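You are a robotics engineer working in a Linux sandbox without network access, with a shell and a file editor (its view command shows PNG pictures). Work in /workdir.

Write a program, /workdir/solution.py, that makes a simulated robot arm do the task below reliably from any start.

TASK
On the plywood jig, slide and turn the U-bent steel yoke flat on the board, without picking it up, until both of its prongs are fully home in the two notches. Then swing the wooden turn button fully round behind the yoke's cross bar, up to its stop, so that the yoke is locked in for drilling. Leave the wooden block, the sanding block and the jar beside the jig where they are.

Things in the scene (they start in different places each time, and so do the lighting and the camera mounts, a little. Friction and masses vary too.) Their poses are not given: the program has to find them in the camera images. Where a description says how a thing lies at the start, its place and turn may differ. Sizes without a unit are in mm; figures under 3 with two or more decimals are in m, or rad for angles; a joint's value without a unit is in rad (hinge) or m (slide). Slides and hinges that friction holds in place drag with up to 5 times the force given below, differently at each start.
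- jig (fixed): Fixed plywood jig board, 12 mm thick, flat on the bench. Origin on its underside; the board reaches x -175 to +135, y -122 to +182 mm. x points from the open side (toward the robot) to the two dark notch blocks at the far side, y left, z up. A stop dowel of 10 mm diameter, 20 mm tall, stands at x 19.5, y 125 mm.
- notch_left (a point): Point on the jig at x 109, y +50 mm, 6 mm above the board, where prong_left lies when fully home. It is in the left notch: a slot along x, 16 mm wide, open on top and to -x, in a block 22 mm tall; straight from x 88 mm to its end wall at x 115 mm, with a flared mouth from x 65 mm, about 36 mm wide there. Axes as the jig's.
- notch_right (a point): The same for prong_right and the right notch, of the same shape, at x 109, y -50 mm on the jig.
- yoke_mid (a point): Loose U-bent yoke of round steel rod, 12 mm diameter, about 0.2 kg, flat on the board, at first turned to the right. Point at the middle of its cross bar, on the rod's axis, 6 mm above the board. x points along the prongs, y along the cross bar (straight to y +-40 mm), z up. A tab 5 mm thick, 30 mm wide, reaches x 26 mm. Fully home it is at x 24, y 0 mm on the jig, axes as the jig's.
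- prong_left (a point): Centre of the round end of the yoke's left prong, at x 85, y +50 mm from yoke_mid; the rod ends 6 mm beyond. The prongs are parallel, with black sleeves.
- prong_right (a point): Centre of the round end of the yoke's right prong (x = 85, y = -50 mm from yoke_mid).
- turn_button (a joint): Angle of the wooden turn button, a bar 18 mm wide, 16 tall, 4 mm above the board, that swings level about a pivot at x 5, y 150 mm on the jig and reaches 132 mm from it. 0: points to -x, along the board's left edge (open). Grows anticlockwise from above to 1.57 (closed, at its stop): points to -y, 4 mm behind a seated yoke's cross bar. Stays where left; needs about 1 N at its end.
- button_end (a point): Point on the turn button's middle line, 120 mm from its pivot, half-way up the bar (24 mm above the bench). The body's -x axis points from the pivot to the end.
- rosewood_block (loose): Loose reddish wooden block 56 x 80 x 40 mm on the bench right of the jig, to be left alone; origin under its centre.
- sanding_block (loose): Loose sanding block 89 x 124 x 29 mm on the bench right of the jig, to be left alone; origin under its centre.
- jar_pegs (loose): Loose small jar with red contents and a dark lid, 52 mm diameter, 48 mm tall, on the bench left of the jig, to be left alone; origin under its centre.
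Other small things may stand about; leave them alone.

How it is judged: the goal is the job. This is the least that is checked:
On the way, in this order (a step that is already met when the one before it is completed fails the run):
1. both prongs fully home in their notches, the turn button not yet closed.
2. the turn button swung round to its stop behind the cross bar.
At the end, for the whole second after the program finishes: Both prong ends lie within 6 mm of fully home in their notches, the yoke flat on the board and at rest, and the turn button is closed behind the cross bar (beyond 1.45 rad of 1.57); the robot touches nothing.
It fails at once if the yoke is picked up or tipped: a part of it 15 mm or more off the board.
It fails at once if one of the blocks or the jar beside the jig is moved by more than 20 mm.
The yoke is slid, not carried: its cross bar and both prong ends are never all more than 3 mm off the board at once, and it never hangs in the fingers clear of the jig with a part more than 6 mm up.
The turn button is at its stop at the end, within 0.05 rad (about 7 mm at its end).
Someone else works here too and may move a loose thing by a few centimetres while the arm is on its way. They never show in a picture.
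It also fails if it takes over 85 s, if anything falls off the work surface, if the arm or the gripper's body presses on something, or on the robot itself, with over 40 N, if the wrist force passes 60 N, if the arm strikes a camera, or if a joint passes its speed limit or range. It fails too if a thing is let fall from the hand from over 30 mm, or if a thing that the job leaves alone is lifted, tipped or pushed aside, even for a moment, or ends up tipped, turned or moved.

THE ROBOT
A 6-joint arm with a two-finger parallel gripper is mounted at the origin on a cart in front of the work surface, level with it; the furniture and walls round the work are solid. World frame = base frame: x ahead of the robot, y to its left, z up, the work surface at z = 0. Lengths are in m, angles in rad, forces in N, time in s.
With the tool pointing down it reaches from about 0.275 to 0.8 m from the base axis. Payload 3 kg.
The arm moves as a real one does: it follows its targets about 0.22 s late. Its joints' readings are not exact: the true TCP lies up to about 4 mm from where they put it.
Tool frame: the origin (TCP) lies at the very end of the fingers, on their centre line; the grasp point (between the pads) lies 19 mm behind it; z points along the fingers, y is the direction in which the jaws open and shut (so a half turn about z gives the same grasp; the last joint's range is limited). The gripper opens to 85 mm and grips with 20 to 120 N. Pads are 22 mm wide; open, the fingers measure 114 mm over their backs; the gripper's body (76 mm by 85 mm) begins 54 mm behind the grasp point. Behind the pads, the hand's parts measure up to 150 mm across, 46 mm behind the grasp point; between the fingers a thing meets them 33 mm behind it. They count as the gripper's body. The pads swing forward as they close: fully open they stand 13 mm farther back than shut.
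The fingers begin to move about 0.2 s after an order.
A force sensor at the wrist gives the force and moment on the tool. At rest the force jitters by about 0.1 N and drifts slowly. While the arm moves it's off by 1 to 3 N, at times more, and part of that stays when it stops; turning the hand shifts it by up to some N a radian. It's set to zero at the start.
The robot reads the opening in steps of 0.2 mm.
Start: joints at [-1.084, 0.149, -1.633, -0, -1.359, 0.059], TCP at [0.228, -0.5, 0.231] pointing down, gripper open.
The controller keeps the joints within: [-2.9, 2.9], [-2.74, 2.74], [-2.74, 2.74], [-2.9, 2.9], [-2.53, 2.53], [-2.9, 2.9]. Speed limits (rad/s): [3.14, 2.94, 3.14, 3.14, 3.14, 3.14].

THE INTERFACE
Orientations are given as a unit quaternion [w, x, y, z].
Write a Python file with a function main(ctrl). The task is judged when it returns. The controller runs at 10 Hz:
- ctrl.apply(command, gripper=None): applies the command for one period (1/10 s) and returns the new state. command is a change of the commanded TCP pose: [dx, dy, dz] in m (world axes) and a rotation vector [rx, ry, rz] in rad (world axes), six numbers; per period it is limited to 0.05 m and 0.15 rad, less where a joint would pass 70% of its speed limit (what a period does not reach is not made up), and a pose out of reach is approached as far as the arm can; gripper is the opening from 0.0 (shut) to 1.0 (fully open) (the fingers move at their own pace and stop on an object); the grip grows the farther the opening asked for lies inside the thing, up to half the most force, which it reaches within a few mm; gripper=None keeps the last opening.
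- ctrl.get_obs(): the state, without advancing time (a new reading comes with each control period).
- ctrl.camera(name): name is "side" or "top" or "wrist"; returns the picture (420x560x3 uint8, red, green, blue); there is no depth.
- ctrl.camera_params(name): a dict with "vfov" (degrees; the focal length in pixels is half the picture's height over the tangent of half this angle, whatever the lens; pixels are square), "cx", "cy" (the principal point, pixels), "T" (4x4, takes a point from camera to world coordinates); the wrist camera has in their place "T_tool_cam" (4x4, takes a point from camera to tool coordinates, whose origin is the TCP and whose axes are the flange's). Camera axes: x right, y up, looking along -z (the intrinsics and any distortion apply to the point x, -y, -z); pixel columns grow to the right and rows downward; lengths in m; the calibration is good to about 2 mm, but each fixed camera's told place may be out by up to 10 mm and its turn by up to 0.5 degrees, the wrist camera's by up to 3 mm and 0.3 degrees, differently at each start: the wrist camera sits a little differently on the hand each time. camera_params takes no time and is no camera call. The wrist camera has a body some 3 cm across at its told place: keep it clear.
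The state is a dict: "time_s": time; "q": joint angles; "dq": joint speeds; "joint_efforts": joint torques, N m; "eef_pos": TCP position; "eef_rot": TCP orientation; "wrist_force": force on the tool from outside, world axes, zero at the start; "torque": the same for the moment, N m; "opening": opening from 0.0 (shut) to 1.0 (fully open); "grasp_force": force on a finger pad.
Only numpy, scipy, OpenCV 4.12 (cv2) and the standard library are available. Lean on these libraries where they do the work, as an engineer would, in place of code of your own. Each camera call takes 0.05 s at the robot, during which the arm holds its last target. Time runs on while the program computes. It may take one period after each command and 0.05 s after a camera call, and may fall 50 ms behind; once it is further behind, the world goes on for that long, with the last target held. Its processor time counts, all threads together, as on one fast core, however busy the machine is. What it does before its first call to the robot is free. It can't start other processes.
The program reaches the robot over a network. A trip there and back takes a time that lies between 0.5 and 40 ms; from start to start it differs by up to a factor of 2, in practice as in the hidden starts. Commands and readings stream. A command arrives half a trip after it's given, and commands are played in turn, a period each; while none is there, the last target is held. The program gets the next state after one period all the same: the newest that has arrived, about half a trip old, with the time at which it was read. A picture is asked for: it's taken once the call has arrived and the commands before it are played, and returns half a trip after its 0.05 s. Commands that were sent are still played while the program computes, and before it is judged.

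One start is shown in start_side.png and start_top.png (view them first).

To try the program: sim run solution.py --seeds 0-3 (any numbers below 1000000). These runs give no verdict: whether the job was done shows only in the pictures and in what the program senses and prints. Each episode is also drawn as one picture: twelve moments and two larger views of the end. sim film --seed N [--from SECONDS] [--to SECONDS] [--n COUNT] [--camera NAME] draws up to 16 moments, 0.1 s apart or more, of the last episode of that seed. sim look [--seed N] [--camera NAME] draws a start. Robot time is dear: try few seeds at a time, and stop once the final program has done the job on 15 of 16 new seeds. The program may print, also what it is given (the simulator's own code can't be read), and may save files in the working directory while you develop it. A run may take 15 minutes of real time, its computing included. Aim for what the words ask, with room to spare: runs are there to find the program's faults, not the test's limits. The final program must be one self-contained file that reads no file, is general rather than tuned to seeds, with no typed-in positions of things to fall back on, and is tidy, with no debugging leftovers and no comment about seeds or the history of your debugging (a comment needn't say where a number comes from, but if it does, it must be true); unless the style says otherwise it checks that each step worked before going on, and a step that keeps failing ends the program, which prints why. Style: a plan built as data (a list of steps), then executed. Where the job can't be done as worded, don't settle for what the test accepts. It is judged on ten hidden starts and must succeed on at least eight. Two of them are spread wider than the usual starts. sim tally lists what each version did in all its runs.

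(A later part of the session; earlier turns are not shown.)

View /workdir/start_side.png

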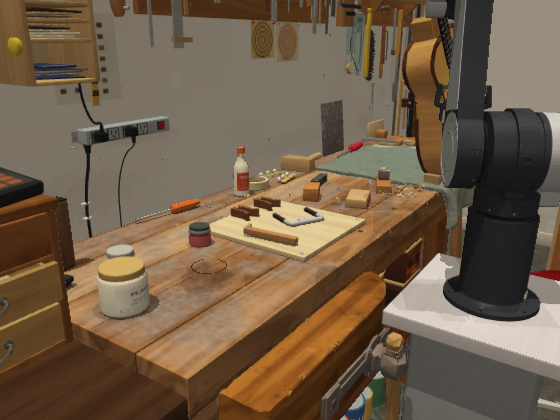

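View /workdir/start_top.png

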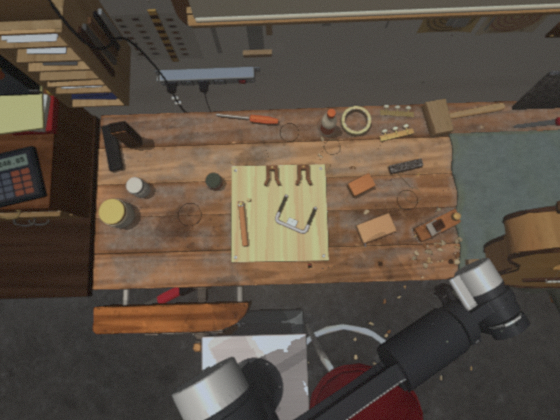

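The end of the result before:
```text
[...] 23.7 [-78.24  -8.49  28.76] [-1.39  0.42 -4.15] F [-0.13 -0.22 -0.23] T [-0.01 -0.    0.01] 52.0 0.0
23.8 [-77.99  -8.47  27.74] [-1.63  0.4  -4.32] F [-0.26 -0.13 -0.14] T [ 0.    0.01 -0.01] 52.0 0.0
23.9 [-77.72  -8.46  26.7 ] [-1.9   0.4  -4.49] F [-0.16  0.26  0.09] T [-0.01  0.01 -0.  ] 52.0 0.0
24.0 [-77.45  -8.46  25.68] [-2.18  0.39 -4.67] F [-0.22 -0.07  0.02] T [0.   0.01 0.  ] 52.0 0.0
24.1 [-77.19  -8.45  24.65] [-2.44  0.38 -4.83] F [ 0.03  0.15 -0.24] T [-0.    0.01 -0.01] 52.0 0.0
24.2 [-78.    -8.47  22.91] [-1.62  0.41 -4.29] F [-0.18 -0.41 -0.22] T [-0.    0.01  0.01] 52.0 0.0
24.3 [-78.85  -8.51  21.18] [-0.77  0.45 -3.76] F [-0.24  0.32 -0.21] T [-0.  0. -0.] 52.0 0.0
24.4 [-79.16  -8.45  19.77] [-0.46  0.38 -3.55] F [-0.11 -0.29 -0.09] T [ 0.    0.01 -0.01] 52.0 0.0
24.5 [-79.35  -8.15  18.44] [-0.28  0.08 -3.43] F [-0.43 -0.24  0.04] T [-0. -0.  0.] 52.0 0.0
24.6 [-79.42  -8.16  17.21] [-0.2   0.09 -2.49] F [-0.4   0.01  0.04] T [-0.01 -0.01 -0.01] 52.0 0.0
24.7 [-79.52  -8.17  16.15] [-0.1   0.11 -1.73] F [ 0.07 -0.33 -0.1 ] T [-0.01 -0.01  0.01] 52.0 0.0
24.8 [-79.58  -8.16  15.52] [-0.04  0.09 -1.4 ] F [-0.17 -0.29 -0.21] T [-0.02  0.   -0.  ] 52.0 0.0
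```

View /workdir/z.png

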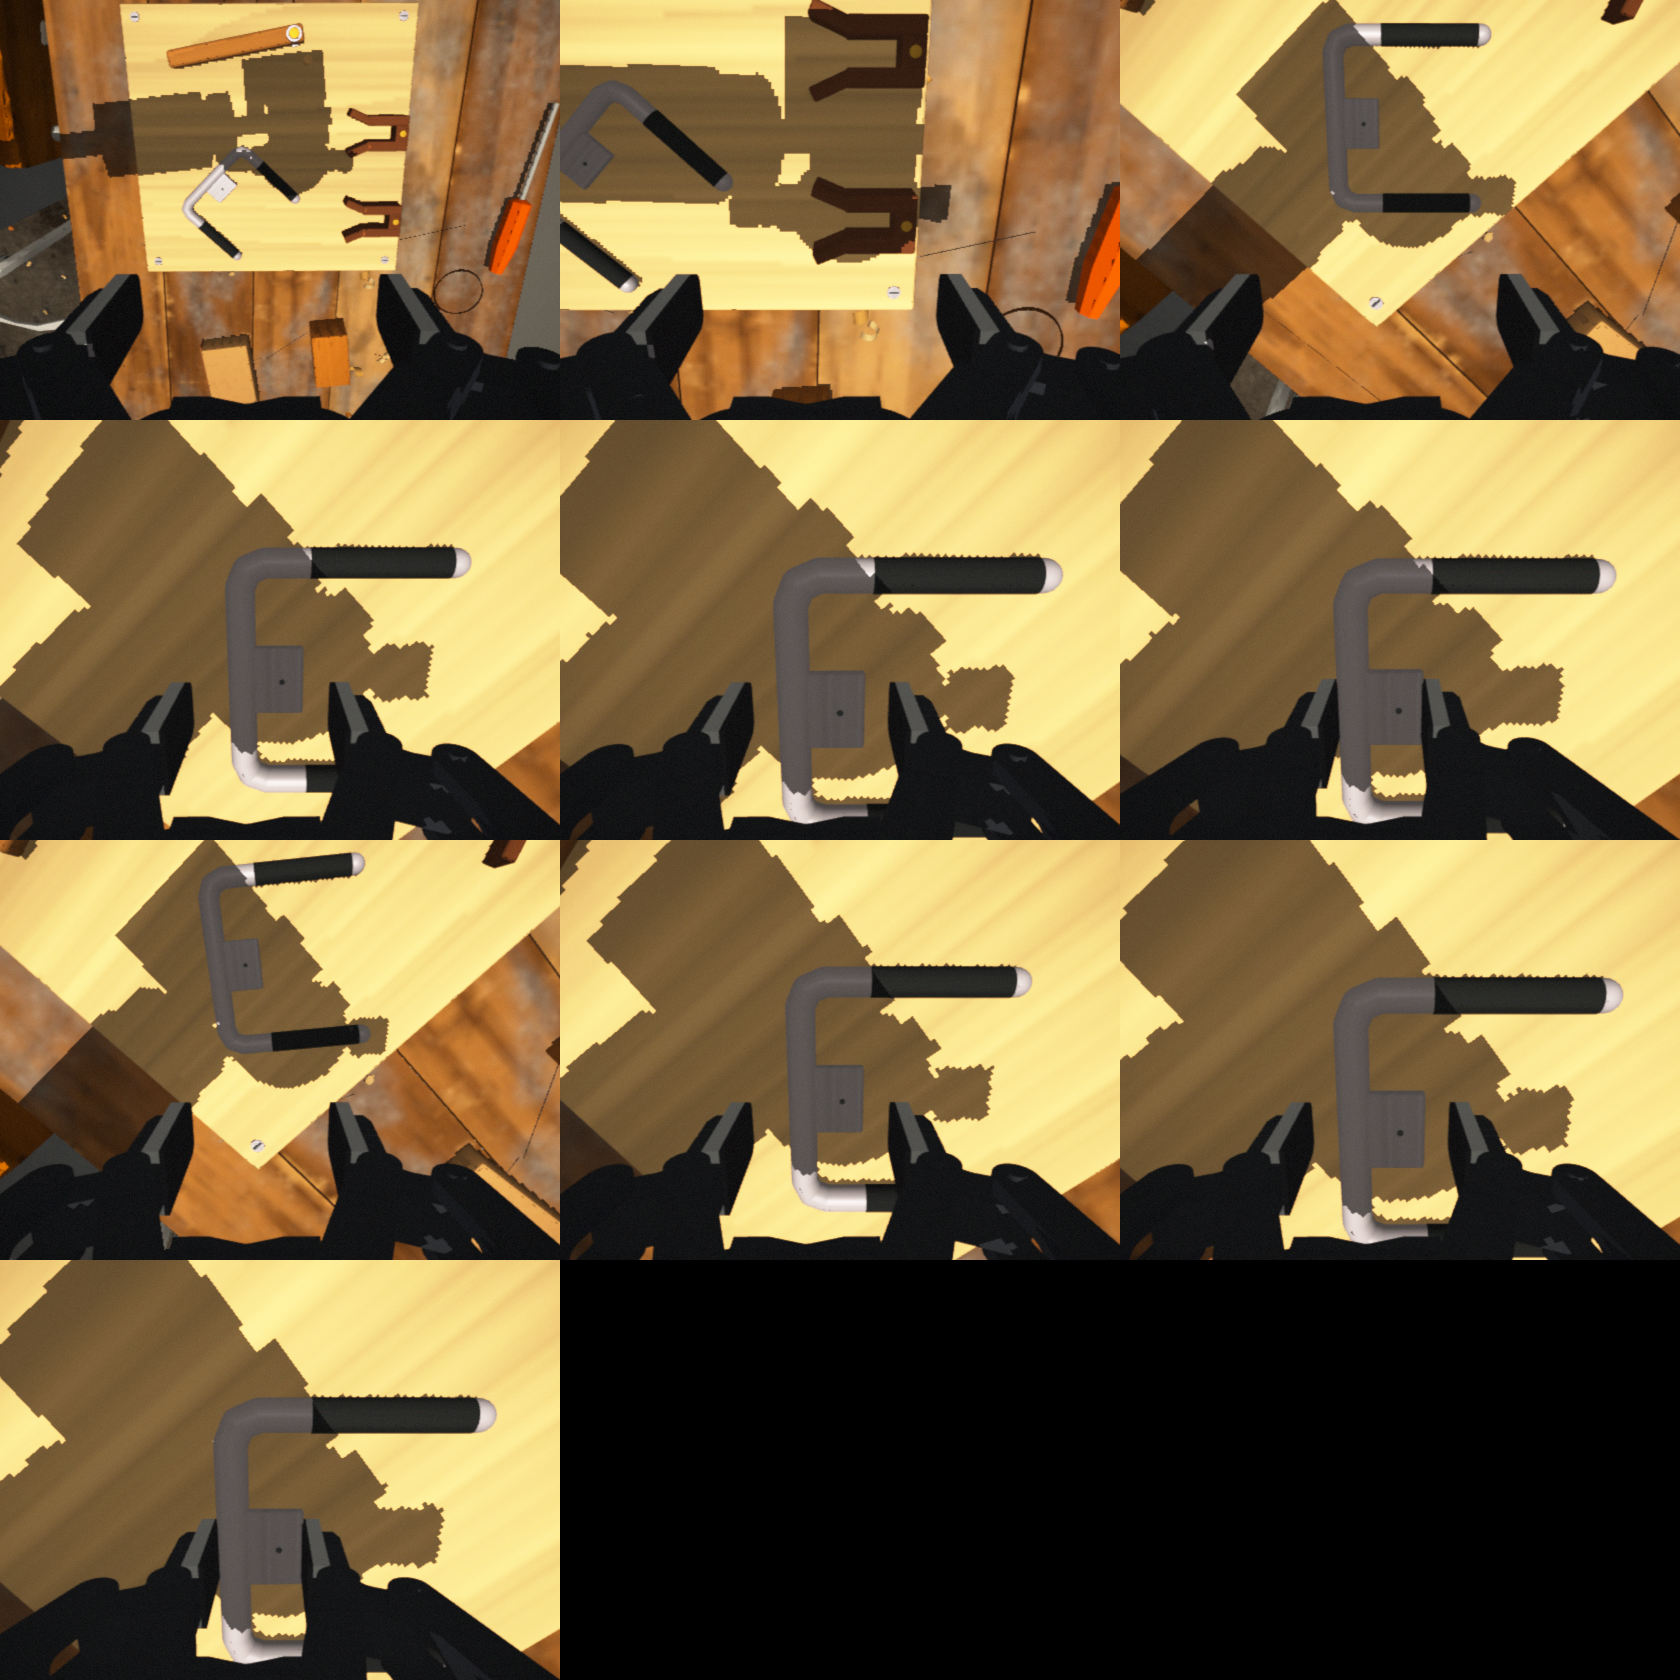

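```bash
cd /workdir; cat > kin.py <<'E'
import pickle,numpy as np
from scipy.spatial.transform import Rotation as R
from scipy.optimize import least_squares
np.set_printoptions(precision=2,suppress=True,linewidth=220)
L=pickle.load(open('d/r_24429.pkl','rb'));O=[o for _,_,o in L['obs']]
Q=np.array([o['q'] for o in O]);P=np.array([o['eef_pos'] for o in O]);RR=R.from_quat([np.roll(o['eef_rot'],-1) for o in O])
print(Q[[0,45,100,140]],P[[0,45,100,140]])
def fk(p,Q):
    a=Q[:,1];b=a-Q[:,2];c=b-Q[:,4]
    r=p[0]+p[1]*np.sin(a)+p[2]*np.cos(a)+p[3]*np.sin(b)+p[4]*np.cos(b)+p[5]*np.sin(c)
    z=p[6]+p[1]*np.cos(a)-p[2]*np.sin(a)+p[3]*np.cos(b)-p[4]*np.sin(b)+p[5]*np.cos(c)
    return np.c_[r*np.cos(Q[:,0])-p[7]*np.sin(Q[:,0]),r*np.sin(Q[:,0])+p[7]*np.cos(Q[:,0]),z]
s=least_squares(lambda p:np.r_[(fk(p,Q)-P).ravel(),1e-3*p[0],1e-3*(p[5]-.28)],np.ones(8)*.1);p=s.x;print(p*1000,np.abs(s.fun).max())
print((Q[:,1]-Q[:,2]-Q[:,4])[::20])
c=L['img'][0][3]['eef_pos'].copy();q=Q[0].copy();C=[]
for u,g,o in L['obs']:
    c=c+u[:3]
    def mk(x): return np.array([[x[0],x[1],x[2],0,x[1]-x[2]-np.pi,0]])
    x=least_squares(lambda x:fk(p,mk(x))[0]-c,q[:3]).x;q=mk(x)[0];C.append(q)
C=np.array(C)
for i in list(range(0,200)):
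    o=O[i];print('%.1f'%o['time_s'],'dcmd',(C[i]-C[i-1])[[0,1,2,4]]*1e3,'dq',(Q[i]-Q[i-1])[[0,1,2,4]]*1e3,'err',(C[i]-Q[i])[[0,1,2,4]]*1e3,'tau',o['joint_efforts'][[0,1,2,4]],'%.0f'%o['wrist_force'][2])
E
python3 kin.py | sed -n '1,11p;45,135p;150,212p'
```

```text
[[-1.08  0.15 -1.63  0.   -1.36  0.06]
 [ 0.14  0.12 -1.49  0.   -1.53 -1.46]
 [ 0.09  0.21 -2.    0.   -0.93 -0.74]
 [ 0.09  0.25 -2.01  0.   -0.88 -0.74]] [[ 0.23 -0.5   0.23]
 [ 0.55  0.05  0.32]
 [ 0.49  0.01  0.03]
 [ 0.49  0.01  0.01]]
[ -0.08 376.83   0.06 504.32   0.04 317.94 282.39 -32.13] 0.0004753111193698759
[3.14 3.14 3.14 3.14 3.14 3.14 3.14 3.14 3.14 3.14 3.14 3.14 3.14 3.14 3.14 3.16]
0.1 dcmd [-1176.7   -104.83   371.88  -476.71] dq [-1176.66  -110.87   360.81  -464.64] err [-0.33 -0.85 -0.88  1.08] tau [  0.   -25.73  25.67   0.01] 0
0.3 dcmd [0. 0. 0. 0.] dq [ 0.01  0.02 -0.01  0.02] err [-0.34 -0.87 -0.87  1.06] tau [  0.18 -31.94  24.36   0.79] -0
3.7 dcmd [ 5.49  5.75  7.3  -1.54] dq [14.52 15.24 18.82 -4.83] err [21.8  31.73 34.3  -8.33] tau [11.61  2.43 32.24 -2.29] 1
3.8 dcmd [ 1.83  1.94  2.46 -0.52] dq [10.47 14.27 16.45 -4.15] err [13.16 19.39 20.31 -4.71] tau [11.14 -3.51 30.38 -2.28] -0
3.9 dcmd [0. 0. 0. 0.] dq [ 6.65 10.06 10.73 -2.52] err [ 6.51  9.33  9.58 -2.19] tau [10.92 -5.94 30.6  -2.31] 0
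4.0 dcmd [0. 0. 0. 0.] dq [ 3.44  5.27  5.55 -1.55] err [ 3.06  4.06  4.03 -0.65] tau [11.19 -4.97 31.23 -2.21] -0
4.1 dcmd [0. 0. 0. 0.] dq [ 1.35  2.14  2.56 -0.79] err [1.72 1.92 1.47 0.14] tau [11.55 -3.24 31.8  -2.24] -0
4.2 dcmd [0. 0. 0. 0.] dq [ 0.5   0.84  1.24 -0.36] err [1.21 1.08 0.23 0.49] tau [11.72 -2.39 31.99 -2.23] -0
4.3 dcmd [0. 0. 0. 0.] dq [ 0.22  0.46  0.62 -0.23] err [ 1.    0.62 -0.39  0.72] tau [11.83 -2.27 32.09 -2.22] -0
4.4 dcmd [0. 0. 0. 0.] dq [ 0.12  0.24  0.35 -0.11] err [ 0.88  0.38 -0.74  0.84] tau [11.83 -2.16 32.12 -2.25] -0
4.7 dcmd [-2.36  4.42 -1.95  6.37] dq [ 0.17  0.35  0.32 -0.12] err [-1.65  4.45 -3.01  7.33] tau [11.38 -0.98 31.96 -2.15] 0
4.8 dcmd [-6.85 13.33 -5.24 18.57] dq [ 0.03  1.   -0.01  0.01] err [-8.53 16.77 -8.24 25.89] tau [ 6.43  3.42 28.84 -0.17] -0
4.9 dcmd [-10.67  22.29  -6.9   29.19] dq [-0.04  4.83  0.01  2.16] err [-19.17  34.23 -15.14  52.92] tau [-8.29  9.26 19.36  3.96] -0
5.0 dcmd [-13.51  31.    -6.34  37.34] dq [-2.11 11.7  -0.08 19.93] err [-30.57  53.54 -21.4   70.33] tau [-17.63  13.12   4.42   2.89] 0
5.1 dcmd [-15.19  38.76  -3.6   42.36] dq [-9.86 20.07 -5.8  27.3 ] err [-35.9   72.23 -19.2   85.39] tau [-16.22  15.25   6.54   3.19] 0
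5.2 dcmd [-15.68  44.61   0.66  43.95] dq [-13.79  28.48  -7.9   33.49] err [-37.79  88.36 -10.64  95.85] tau [-14.33  13.09  10.52   3.19] -0
5.3 dcmd [-15.07  47.53   5.34  42.19] dq [-14.42  35.39  -3.68  38.48] err [-38.43 100.5   -1.63  99.57] tau [-14.44  12.64  10.02   3.07] -1
5.4 dcmd [-13.51  46.74   9.19  37.55] dq [-14.91  41.16  -0.44  41.19] err [-37.03 106.08   8.    95.93] tau [-14.04  10.24  13.61   2.93] 1
5.5 dcmd [-11.22  41.9   11.14  30.76] dq [-14.64  44.7   -0.01  40.55] err [-33.6  103.28  19.15  86.14] tau [-13.36   5.33  27.43   2.67] -1
5.6 dcmd [-8.37 33.19 10.59 22.59] dq [-13.61  45.06   1.85  37.08] err [-28.37  91.42  27.89  71.65] tau [-12.61  -2.1   36.1    2.52] -1
5.7 dcmd [-5.16 21.3   7.57 13.73] dq [-11.65  41.64   8.71  31.7 ] err [-21.89  71.08  26.75  53.68] tau [-11.9   -8.95  32.51   2.28] 1
5.8 dcmd [-1.74  7.34  2.74  4.6 ] dq [-9.17 34.38  9.62 24.52] err [-14.45  44.04  19.88  33.76] tau [-11.46 -16.25  31.71   2.14] -1
5.9 dcmd [0. 0. 0. 0.] dq [-6.65 23.86  8.36 16.49] err [-7.81 20.18 11.52 17.28] tau [-11.13 -22.24  31.47   1.98] -1
6.0 dcmd [0. 0. 0. 0.] dq [-4.26 12.02  6.27  8.96] err [-3.55  8.16  5.24  8.32] tau [-10.95 -19.57  30.27   2.06] -1
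6.1 dcmd [0. 0. 0. 0.] dq [-2.14  4.25  3.24  3.95] err [-1.4   3.91  2.    4.37] tau [-11.4  -14.12  30.28   2.18] -0
6.2 dcmd [0. 0. 0. 0.] dq [-0.96  1.34  1.42  1.82] err [-0.44  2.56  0.58  2.54] tau [-11.7  -11.66  30.44   2.23] -0
6.3 dcmd [0. 0. 0. 0.] dq [-0.47  0.74  0.64  0.81] err [ 0.03  1.83 -0.06  1.74] tau [-11.78 -11.33  30.61   2.25] 0
6.4 dcmd [0. 0. 0. 0.] dq [-0.23  0.64  0.3   0.36] err [ 0.26  1.19 -0.36  1.38] tau [-11.79 -11.45  30.73   2.26] -0
6.6 dcmd [ -0.56  -7.43 -10.09   2.67] dq [-0.21  0.54  0.24  0.27] err [ -0.09  -6.78 -10.7    3.78] tau [-11.85 -13.57  29.25   2.31] -0
6.7 dcmd [ -1.67 -21.69 -29.27   7.57] dq [-0.16  0.01 -0.01  0.77] err [ -1.6  -28.49 -39.95  10.58] tau [-12.15 -40.08  12.59   2.38] 0
6.8 dcmd [ -2.76 -34.29 -45.6   11.32] dq [-0.7  -2.41 -6.01  3.51] err [ -3.67 -60.37 -79.55  18.38] tau [-12.36 -82.77  -3.81   2.35] -1
6.9 dcmd [ -3.79 -44.4  -57.82  13.42] dq [ -1.52 -17.71 -27.65   6.41] err [  -5.95  -87.06 -109.72   25.4 ] tau [-12.49 -78.97   1.85   2.49] -2
7.0 dcmd [ -4.72 -51.49 -65.26  13.78] dq [ -2.42 -30.3  -40.3    9.56] err [  -8.24 -108.25 -134.68   29.62] tau [-12.67 -77.29   0.42   2.45] -1
7.1 dcmd [ -5.47 -55.26 -67.83  12.57] dq [ -3.36 -39.75 -51.36  11.86] err [ -10.35 -123.76 -151.15   30.33] tau [-12.78 -75.83   0.74   2.4 ] -0
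7.2 dcmd [ -5.93 -55.53 -65.79  10.25] dq [ -4.34 -47.3  -59.95  12.57] err [ -11.94 -131.99 -156.99   28.  ] tau [-12.77 -72.38   2.26   2.37] -1
7.3 dcmd [ -6.   -52.24 -59.65   7.4 ] dq [ -5.02 -52.1  -64.02  12.02] err [ -12.93 -132.14 -152.61   23.39] tau [-12.74 -67.21   3.9    2.32] -0
7.4 dcmd [ -5.57 -45.42 -50.05   4.64] dq [ -5.55 -53.58 -63.7   10.32] err [ -12.94 -123.98 -138.96   17.7 ] tau [-12.68 -60.84   5.74   2.29] -1
7.5 dcmd [ -4.56 -35.29 -37.72   2.43] dq [ -5.75 -51.58 -59.25   8.06] err [ -11.75 -107.69 -117.43   12.07] tau [-12.56 -53.72   7.53   2.25] 0
7.6 dcmd [ -3.   -22.42 -23.43   1.01] dq [ -5.33 -46.17 -51.23   5.62] err [ -9.42 -83.94 -89.63   7.46] tau [-12.22 -46.13   9.33   2.29] -1
7.7 dcmd [-1.05 -7.69 -7.94  0.25] dq [ -4.55 -37.44 -40.35   3.51] err [ -5.92 -54.19 -57.22   4.2 ] tau [-11.88 -38.59  10.98   2.35] -0
7.8 dcmd [0. 0. 0. 0.] dq [ -3.31 -25.95 -27.23   1.94] err [ -2.61 -28.24 -29.99   2.27] tau [-11.64 -33.72  11.7    2.4 ] 0
7.9 dcmd [0. 0. 0. 0.] dq [ -1.8  -14.58 -15.07   1.07] err [ -0.81 -13.66 -14.92   1.19] tau [-11.61 -36.32  10.02   2.26] 0
8.0 dcmd [0. 0. 0. 0.] dq [-0.84 -7.18 -7.38  0.45] err [ 0.03 -6.47 -7.54  0.74] tau [-11.69 -39.08   8.68   2.29] -0
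8.1 dcmd [0. 0. 0. 0.] dq [-0.27 -3.37 -3.43  0.22] err [ 0.3  -3.1  -4.11  0.52] tau [-11.88 -40.9    7.94   2.27] -0
8.2 dcmd [0. 0. 0. 0.] dq [-0.14 -1.74 -1.79  0.06] err [ 0.43 -1.36 -2.32  0.46] tau [-11.82 -41.65   7.64   2.23] -0
8.3 dcmd [0. 0. 0. 0.] dq [-0.04 -1.   -0.93  0.01] err [ 0.48 -0.36 -1.39  0.46] tau [-11.82 -41.83   7.56   2.25] -0
8.5 dcmd [0. 0. 0. 0.] dq [-0.06 -1.03 -0.86  0.02] err [ 0.54  0.67 -0.53  0.44] tau [-11.84 -41.91   7.45   2.24] -0
8.6 dcmd [ 2.29  3.03 -0.77  3.8 ] dq [-0.01 -0.1  -0.17 -0.03] err [ 2.84  3.8  -1.13  4.27] tau [-11.31 -41.14   7.3    2.28] -1
8.7 dcmd [ 6.66  8.97 -2.1  11.08] dq [ 0.02 -0.   -0.24  0.65] err [ 9.48 12.78 -2.99 14.7 ] tau [ -6.46 -30.56   7.11   2.7 ] -1
8.8 dcmd [10.44 14.55 -2.88 17.43] dq [-0.01 -0.02 -0.95  5.21] err [19.93 27.35 -4.92 26.92] tau [7.89 3.42 6.9  2.59] -0
8.9 dcmd [13.31 19.4  -2.92 22.32] dq [ 2.11  4.06 -1.56  9.69] err [31.13 42.68 -6.28 39.55] tau [16.86 19.34  6.07  2.84] 0
9.0 dcmd [15.03 23.06 -2.26 25.32] dq [ 9.67 14.66 -2.52 15.4 ] err [36.48 51.08 -6.02 49.46] tau [15.68 13.99  6.51  2.77] -0
9.1 dcmd [15.49 25.06 -1.13 26.18] dq [14.14 20.47 -2.85 20.03] err [37.83 55.67 -4.3  55.62] tau [14.88 10.4   6.99  2.8 ] -1
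9.2 dcmd [14.69 24.98  0.1  24.88] dq [15.83 23.13 -2.26 23.19] err [36.69 57.52 -1.94 57.31] tau [14.16  8.84  6.94  2.76] 0
9.3 dcmd [12.74 22.61  1.03 21.58] dq [15.92 24.34 -1.24 24.55] err [33.51 55.8   0.34 54.34] tau [13.59  6.81  6.88  2.58] 1
9.4 dcmd [ 9.82 18.04  1.42 16.63] dq [15.01 24.19 -0.25 23.87] err [28.33 49.65  2.   47.1 ] tau [12.88  3.78  6.93  2.46] 0
9.5 dcmd [ 6.19 11.64  1.18 10.46] dq [12.99 22.22 -0.03 21.27] err [21.52 39.07  3.21 36.29] tau [12.21  0.02  9.08  2.27] 0
9.6 dcmd [2.11 4.02 0.45 3.57] dq [10.24 18.3   0.01 16.96] err [13.4  24.78  3.66 22.89] tau [11.43 -3.9  12.29  2.17] -0
9.7 dcmd [0. 0. 0. 0.] dq [ 6.89 12.58  0.02 11.58] err [ 6.51 12.21  3.64 11.31] tau [10.98 -6.42 15.7   2.06] -0
9.8 dcmd [0. 0. 0. 0.] dq [3.63 6.53 0.01 6.2 ] err [2.88 5.68 3.63 5.11] tau [11.18 -5.42 19.08  2.12] -0
9.9 dcmd [0. 0. 0. 0.] dq [1.42 2.37 0.01 2.75] err [1.46 3.31 3.62 2.37] tau [11.52 -2.78 22.28  2.15] 0
10.0 dcmd [0. 0. 0. 0.] dq [ 0.52  0.81 -0.02  1.23] err [0.94 2.5  3.64 1.14] tau [11.73 -1.57 25.68  2.24] -0
10.1 dcmd [0. 0. 0. 0.] dq [ 0.16  0.41 -0.    0.49] err [0.78 2.09 3.64 0.65] tau [11.84 -1.32 28.83  2.26] -0
10.2 dcmd [0. 0. 0. 0.] dq [0.06 0.32 0.52 0.15] err [0.72 1.77 3.12 0.49] tau [11.82 -1.48 28.63  2.26] -0
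10.4 dcmd [0. 0. 0. 0.] dq [0.13 0.26 2.24 0.2 ] err [0.59 1.51 0.88 0.29] tau [11.89 -1.27 27.48  2.22] -0
10.5 dcmd [0. 0. 0. 0.] dq [0.04 0.08 0.24 0.01] err [0.55 1.43 0.65 0.28] tau [11.82 -1.36 27.83  2.23] -0
10.6 dcmd [0. 0. 0. 0.] dq [0.02 0.06 0.14 0.02] err [0.53 1.37 0.51 0.25] tau [11.88 -1.3  27.8   2.24] -0
10.7 dcmd [ 0.    2.08 -0.47  2.56] dq [ 0.01  0.02  0.1  -0.04] err [ 0.53  3.44 -0.06  2.85] tau [11.82 -0.82 27.75  2.32] -0
10.8 dcmd [-0.    2.09 -0.46  2.55] dq [0.03 0.47 0.01 0.1 ] err [ 0.5   5.06 -0.54  5.31] tau [11.86  0.17 27.27  2.75] -0
10.9 dcmd [-0.    2.1  -0.45  2.55] dq [-0.    1.38  0.02  2.59] err [ 0.5   5.78 -1.01  5.27] tau [11.83 -0.23 26.19  2.22] -0
11.0 dcmd [ 0.    2.11 -0.45  2.55] dq [-0.02  1.9   0.    2.  ] err [ 0.51  5.98 -1.46  5.83] tau [11.87 -0.69 24.68  2.32] -0
11.1 dcmd [-0.    2.11 -0.44  2.55] dq [-0.    2.05  0.01  2.36] err [ 0.52  6.05 -1.91  6.02] tau [11.81 -0.87 22.75  2.33] -0
11.2 dcmd [ 0.    2.12 -0.43  2.55] dq [ 0.    2.05 -0.03  2.46] err [ 0.51  6.13 -2.31  6.11] tau [11.87 -0.89 20.34  2.3 ] -0
11.3 dcmd [-0.    2.13 -0.42  2.55] dq [0.05 2.08 0.03 2.52] err [ 0.46  6.18 -2.76  6.14] tau [11.86 -0.98 17.56  2.31] -0
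11.4 dcmd [ 0.    2.14 -0.41  2.55] dq [-0.04  2.08 -0.04  2.54] err [ 0.51  6.23 -3.14  6.15] tau [11.81 -0.98 14.39  2.33] -0
11.5 dcmd [ 0.    2.14 -0.41  2.55] dq [0.03 2.14 0.02 2.54] err [ 0.48  6.23 -3.57  6.16] tau [11.87 -1.08 10.79  2.32] -0
11.6 dcmd [-0.    2.15 -0.4   2.55] dq [-0.04  2.16 -0.02  2.56] err [ 0.52  6.22 -3.95  6.15] tau [11.86 -1.07  6.8   2.29] -0
11.7 dcmd [ 0.    2.16 -0.39  2.55] dq [0.   2.07 0.01 2.55] err [ 0.52  6.32 -4.35  6.15] tau [11.81 -1.09  2.97  2.29] -0
11.8 dcmd [-0.    2.17 -0.38  2.55] dq [ 0.05  2.12 -1.8   2.58] err [ 0.47  6.36 -2.94  6.12] tau [11.8  -1.04  5.46  2.31] -0
11.9 dcmd [ 0.    2.17 -0.37  2.55] dq [-0.07  2.19 -1.68  2.45] err [ 0.54  6.35 -1.63  6.21] tau [11.86 -1.25  5.68  2.3 ] -0
12.0 dcmd [-0.    2.18 -0.36  2.55] dq [ 0.06  2.19 -0.86  2.62] err [ 0.48  6.34 -1.13  6.14] tau [11.81 -1.21  5.36  2.28] -0
12.1 dcmd [ 0.    2.19 -0.36  2.54] dq [ 0.01  2.13 -0.57  2.55] err [ 0.47  6.39 -0.91  6.13] tau [11.83 -1.22  5.21  2.28] -0
12.2 dcmd [-0.    0.55 -0.09  0.64] dq [-0.03  2.15 -0.53  2.51] err [ 0.5   4.79 -0.48  4.26] tau [11.82 -1.65  5.19  2.29] 0
12.3 dcmd [ 0.    0.55 -0.09  0.64] dq [-0.02  1.84 -0.38  2.  ] err [ 0.52  3.5  -0.18  2.89] tau [11.75 -2.48  5.26  2.23] -0
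12.4 dcmd [ 0.    0.55 -0.09  0.64] dq [ 0.03  1.15 -0.28  1.28] err [0.49 2.91 0.01 2.25] tau [11.8  -2.18  5.21  2.3 ] -0
12.5 dcmd [-0.    0.55 -0.09  0.64] dq [-0.01  0.69 -0.12  0.94] err [0.51 2.77 0.04 1.95] tau [11.8  -1.84  5.17  2.24] -0
12.6 dcmd [ 0.    0.55 -0.09  0.64] dq [ 0.01  0.57 -0.08  0.78] err [0.49 2.75 0.04 1.81] tau [11.81 -1.76  5.12  2.24] -0
12.7 dcmd [-0.    0.55 -0.09  0.64] dq [ 0.01  0.6  -0.17  0.7 ] err [0.49 2.7  0.13 1.75] tau [11.79 -1.73  5.12  2.21] -0
12.8 dcmd [-0.    0.55 -0.08  0.64] dq [-0.04  0.56 -0.08  0.62] err [0.52 2.69 0.12 1.76] tau [11.77 -1.71  5.16  2.25] -0
12.9 dcmd [ 0.    0.55 -0.08  0.64] dq [ 0.02  0.59 -0.08  0.66] err [0.5  2.65 0.11 1.74] tau [11.8  -1.79  5.13  2.23] -0
13.0 dcmd [ 0.    0.55 -0.08  0.64] dq [ 0.01  0.54 -0.1   0.65] err [0.49 2.66 0.12 1.73] tau [11.83 -1.81  5.1   2.26] -0
13.1 dcmd [-0.    0.55 -0.08  0.64] dq [-0.01  0.57 -0.09  0.64] err [0.5  2.64 0.13 1.73] tau [11.79 -1.84  5.05  2.31] -0
13.2 dcmd [-0.    0.55 -0.08  0.64] dq [-0.04  0.55 -0.09  0.66] err [0.54 2.64 0.14 1.71] tau [11.76 -1.77  5.11  2.28] -0
14.7 dcmd [ 0.    0.56 -0.07  0.63] dq [ 0.02  0.6  -0.07  0.63] err [0.51 2.64 0.15 1.72] tau [11.73 -1.93  4.96  2.29] -0
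14.8 dcmd [-0.    0.56 -0.07  0.63] dq [ 0.01  0.39 -0.02  0.39] err [0.5  2.8  0.1  1.96] tau [11.79 -0.64  4.78  2.45] 6
14.9 dcmd [-0.   -5.24  0.72 -5.96] dq [-0.01  0.05  0.03  0.03] err [ 0.51 -2.49  0.79 -4.02] tau [11.71  0.27  4.76  2.67] 8
15.0 dcmd [ 0.   -1.28  0.18 -1.47] dq [0.02 0.01 0.   0.02] err [ 0.49 -3.78  0.97 -5.51] tau [ 11.74 -10.9    5.43   1.64] 8
15.1 dcmd [-0.   -2.56  0.38 -2.94] dq [-0.03 -0.02 -0.01 -0.02] err [ 0.52 -6.32  1.36 -8.43] tau [ 11.74 -20.58   6.11   0.27] 8
15.2 dcmd [-0.   -1.28  0.19 -1.47] dq [-0.01  0.03 -0.    0.  ] err [ 0.53 -7.62  1.55 -9.9 ] tau [ 11.75 -30.58   6.86  -1.08] 8
15.3 dcmd [0. 0. 0. 0.] dq [ 0.04 -0.02  0.02  0.02] err [ 0.49 -7.6   1.53 -9.93] tau [ 11.77 -38.04   7.45  -2.31] 8
15.4 dcmd [0. 0. 0. 0.] dq [-0.02  0.04  0.02 -0.19] err [ 0.51 -7.64  1.52 -9.74] tau [ 11.72 -41.48   7.75  -2.82] 6
15.5 dcmd [0. 0. 0. 0.] dq [ 0.03 -0.02  0.   -0.03] err [ 0.48 -7.62  1.52 -9.7 ] tau [ 11.75 -42.75   7.9   -3.13] 6
15.6 dcmd [0. 0. 0. 0.] dq [-0.02 -0.01  0.01  0.03] err [ 0.5  -7.61  1.51 -9.73] tau [ 11.76 -43.3    7.98  -3.31] 6
15.7 dcmd [0. 0. 0. 0.] dq [-0.01 -0.01  0.03  0.  ] err [ 0.51 -7.6   1.48 -9.74] tau [ 11.76 -43.48   7.99  -3.41] 6
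15.8 dcmd [0. 0. 0. 0.] dq [ 0.01  0.03 -0.03  0.01] err [ 0.5  -7.63  1.51 -9.74] tau [ 11.72 -43.62   7.99  -3.36] 6
16.0 dcmd [0. 0. 0. 0.] dq [ 0.02 -0.02 -0.   -0.  ] err [ 0.48 -7.61  1.51 -9.74] tau [ 11.74 -43.65   7.93  -3.37] 6
16.1 dcmd [0. 0. 0. 0.] dq [-0.04  0.03 -0.01  0.  ] err [ 0.51 -7.64  1.53 -9.75] tau [ 11.75 -43.66   7.99  -3.42] 6
16.2 dcmd [0. 0. 0. 0.] dq [-0.13 -2.19  0.8  -1.96] err [ 0.64 -5.45  0.73 -7.79] tau [ 11.75 -21.84   5.84  -2.33] 51
16.3 dcmd [0. 0. 0. 0.] dq [ 0.31 -2.79  0.21 -1.58] err [ 0.33 -2.65  0.52 -6.21] tau [ 11.31 -17.98   6.62  -1.49] 45
16.4 dcmd [0. 0. 0. 0.] dq [-0.02 -0.11 -0.04  0.04] err [ 0.36 -2.55  0.55 -6.25] tau [ 11.35 -21.68   6.61  -1.48] 41
16.5 dcmd [0. 0. 0. 0.] dq [0.01 0.01 0.   0.02] err [ 0.34 -2.56  0.55 -6.26] tau [ 11.37 -21.65   6.68  -1.54] 41
16.6 dcmd [0. 0. 0. 0.] dq [-0.02 -0.04 -0.03  0.02] err [ 0.36 -2.52  0.58 -6.28] tau [ 11.35 -21.63   6.66  -1.43] 41
16.7 dcmd [0. 0. 0. 0.] dq [-0.01  0.03  0.   -0.02] err [ 0.37 -2.54  0.57 -6.26] tau [ 11.35 -21.71   6.67  -1.51] 41
16.8 dcmd [0. 0. 0. 0.] dq [ 0.02 -0.    0.02  0.01] err [ 0.35 -2.54  0.56 -6.27] tau [ 11.38 -21.66   6.65  -1.5 ] 41
16.9 dcmd [0. 0. 0. 0.] dq [-0.    0.01 -0.01 -0.02] err [ 0.35 -2.55  0.57 -6.25] tau [ 11.36 -21.69   6.62  -1.48] 41
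17.0 dcmd [0. 0. 0. 0.] dq [ 0.02 -0.    0.02  0.01] err [ 0.33 -2.55  0.55 -6.25] tau [ 11.39 -21.62   6.65  -1.49] 41
17.1 dcmd [0. 0. 0. 0.] dq [-0.01  0.03 -0.01  0.  ] err [ 0.33 -2.57  0.56 -6.26] tau [ 11.32 -21.69   6.61  -1.54] 41
17.2 dcmd [0. 0. 0. 0.] dq [-0.   -0.02  0.   -0.03] err [ 0.34 -2.55  0.55 -6.23] tau [ 11.31 -21.67   6.65  -1.53] 41
17.4 dcmd [ 0.05  0.38  0.47 -0.09] dq [-0.02  0.01  0.   -0.01] err [ 0.41 -2.18  1.02 -6.31] tau [ 11.38 -21.46   6.7   -1.44] 41
17.4 dcmd [ 0.16  1.15  1.42 -0.27] dq [-0.   -0.   -0.01 -0.01] err [ 0.57 -1.03  2.45 -6.57] tau [ 11.46 -20.17   7.47  -1.51] 41
17.6 dcmd [ 0.26  1.89  2.34 -0.45] dq [ 0.   -0.   -0.03  0.05] err [ 0.82  0.86  4.81 -7.06] tau [ 11.74 -16.45   9.59  -1.57] 41
17.6 dcmd [ 0.35  2.6   3.22 -0.62] dq [-0.01  0.01  0.05 -0.06] err [ 1.19  3.45  7.98 -7.62] tau [12.25 -9.58 12.67 -1.75] 39
17.8 dcmd [ 0.44  3.27  4.06 -0.79] dq [ 0.08  0.17  0.43 -0.01] err [ 1.55  6.54 11.61 -8.4 ] tau [12.98  0.48 17.54 -1.94] 21
17.9 dcmd [ 0.52  3.88  4.84 -0.95] dq [ 0.03  0.28  0.46 -0.12] err [ 2.04 10.14 15.99 -9.23] tau [12.93  8.44 23.64 -2.32] 15
17.9 dcmd [ -1.71  -7.75 -13.03   5.27] dq [ 0.48  2.33  2.78 -2.96] err [-0.14  0.05  0.18 -1.  ] tau [12.89  4.31 21.42 -0.57] 21
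18.1 dcmd [0. 0. 0. 0.] dq [-0.04  0.92  1.11 -1.02] err [-0.1  -0.87 -0.93  0.02] tau [11.24 -2.07 14.1   0.41] 24
18.1 dcmd [0. 0. 0. 0.] dq [ 0.04 -0.02  0.03  0.04] err [-0.14 -0.85 -0.96 -0.01] tau [10.4  -8.47  7.75  1.19] 24
18.2 dcmd [0. 0. 0. 0.] dq [ 0.09  0.26 -0.22  0.21] err [-0.23 -1.1  -0.74 -0.22] tau [ 10.18 -11.16   4.82   1.6 ] -0
18.4 dcmd [0. 0. 0. 0.] dq [-0.08 -0.07  0.01 -0.02] err [-0.15 -1.04 -0.76 -0.2 ] tau [  9.53 -15.45   3.57   1.56] -0
18.4 dcmd [0. 0. 0. 0.] dq [ 0.05  0.02 -0.01  0.  ] err [-0.21 -1.06 -0.74 -0.2 ] tau [  8.82 -19.74   2.6    1.51] -0
18.6 dcmd [0. 0. 0. 0.] dq [-0.03 -0.02 -0.82  0.02] err [-0.18 -1.04  0.08 -0.22] tau [  8.16 -24.11   5.45   1.36] -0
18.6 dcmd [0. 0. 0. 0.] dq [-0.01  0.04 -0.57 -0.02] err [-0.17 -1.09  0.65 -0.2 ] tau [  7.41 -28.51   5.44   1.21] -0
18.8 dcmd [ 0.   -4.36  0.66 -5.02] dq [0.04 0.01 0.   0.  ] err [-0.21 -5.46  1.31 -5.22] tau [  6.76 -34.59   5.88   0.94] -0
18.9 dcmd [ -0.   -12.4    2.08 -14.48] dq [-0.01 -0.05 -0.02  0.02] err [ -0.2  -17.82   3.4  -19.73] tau [  6.06 -53.63   7.43  -0.69] -0
18.9 dcmd [ -0.   -18.53   3.71 -22.24] dq [-0.   -3.97 -0.02 -2.42] err [ -0.2  -32.38   7.13 -39.55] tau [  5.31 -59.82  11.7   -3.48] -0
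19.1 dcmd [  0.   -21.95   5.4  -27.35] dq [ -0.02 -11.87   0.   -15.51] err [ -0.18 -42.45  12.53 -51.39] tau [  4.61 -58.31  20.68  -2.71] -1
19.1 dcmd [ -0.   -22.37   6.78 -29.15] dq [  0.03 -17.57   0.34 -20.42] err [ -0.2  -47.25  18.97 -60.12] tau [  3.94 -56.14  32.17  -2.91] -1
19.2 dcmd [ -0.   -20.08   7.33 -27.41] dq [ -0.04 -20.59   6.01 -24.93] err [ -0.16 -46.75  20.3  -62.61] tau [  3.17 -53.12  29.82  -2.74] 0
19.4 dcmd [  0.   -15.68   6.66 -22.34] dq [  0.03 -21.4    8.91 -26.81] err [ -0.19 -41.04  18.05 -58.14] tau [  2.46 -48.99  28.14  -2.67] -0
19.4 dcmd [ -0.    -9.9    4.67 -14.57] dq [ -0.   -19.67   8.07 -25.98] err [ -0.19 -31.27  14.65 -46.74] tau [  1.76 -45.22  28.2   -2.42] -0
19.6 dcmd [ 0.   -3.38  1.68 -5.06] dq [ -0.   -15.89   6.73 -21.92] err [ -0.19 -18.76   9.61 -29.88] tau [  1.12 -41.8   28.06  -2.19] -0
19.6 dcmd [-9.6  -8.96 -3.36 -5.6 ] dq [  0.   -10.84   4.87 -15.4 ] err [ -9.79 -16.88   1.38 -20.08] tau [ -1.97 -42.06  27.51  -2.14] 1
19.8 dcmd [-25.52 -22.82  -7.87 -14.95] dq [-0.2  -7.47  1.71 -9.84] err [-35.1  -32.23  -8.2  -25.18] tau [-17.73 -50.62  27.02  -2.45] 0
19.9 dcmd [-32.31 -26.85  -7.86 -18.99] dq [ -8.88 -10.8    0.02 -10.13] err [-58.53 -48.28 -16.08 -34.04] tau [-20.39 -58.98  16.06  -2.68] -1
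19.9 dcmd [-26.73 -20.55  -4.84 -15.71] dq [-21.17 -18.62  -0.58 -13.69] err [-64.09 -50.21 -20.34 -36.06] tau [-18.55 -54.95   2.34  -2.68] -0
20.1 dcmd [-10.35  -7.56  -1.49  -6.07] dq [-27.37 -22.85  -6.84 -15.71] err [-47.06 -34.91 -14.99 -26.41] tau [-13.96 -44.12   6.4   -2.35] -0
20.1 dcmd [0. 0. 0. 0.] dq [-24.05 -19.11  -7.49 -13.34] err [-23.02 -15.8   -7.5  -13.07] tau [ -9.76 -35.66   8.41  -2.02] -1
20.2 dcmd [0. 0. 0. 0.] dq [-14.47 -10.65  -3.86  -7.53] err [-8.55 -5.15 -3.63 -5.54] tau [ -9.09 -35.16   7.92  -2.01] -0
20.4 dcmd [0. 0. 0. 0.] dq [-6.06 -3.82 -1.7  -3.39] err [-2.49 -1.33 -1.94 -2.15] tau [-10.46 -39.38   7.52  -2.21] -1
20.4 dcmd [0. 0. 0. 0.] dq [-1.93 -0.98 -0.85 -1.51] err [-0.56 -0.36 -1.08 -0.64] tau [-11.36 -41.68   7.55  -2.19] -0
20.6 dcmd [0. 0. 0. 0.] dq [-0.53 -0.4  -0.43 -0.64] err [-0.03  0.05 -0.65 -0.  ] tau [-11.77 -42.26   7.45  -2.22] -0
20.6 dcmd [0. 0. 0. 0.] dq [-0.13 -0.31 -0.19 -0.31] err [ 0.09  0.36 -0.46  0.31] tau [-11.87 -42.11   7.42  -2.23] -0
20.9 dcmd [0. 0. 0. 0.] dq [-0.27 -0.49 -0.2  -0.15] err [ 0.37  0.85 -0.25  0.46] tau [-11.87 -42.03   7.43  -2.24] -0
```

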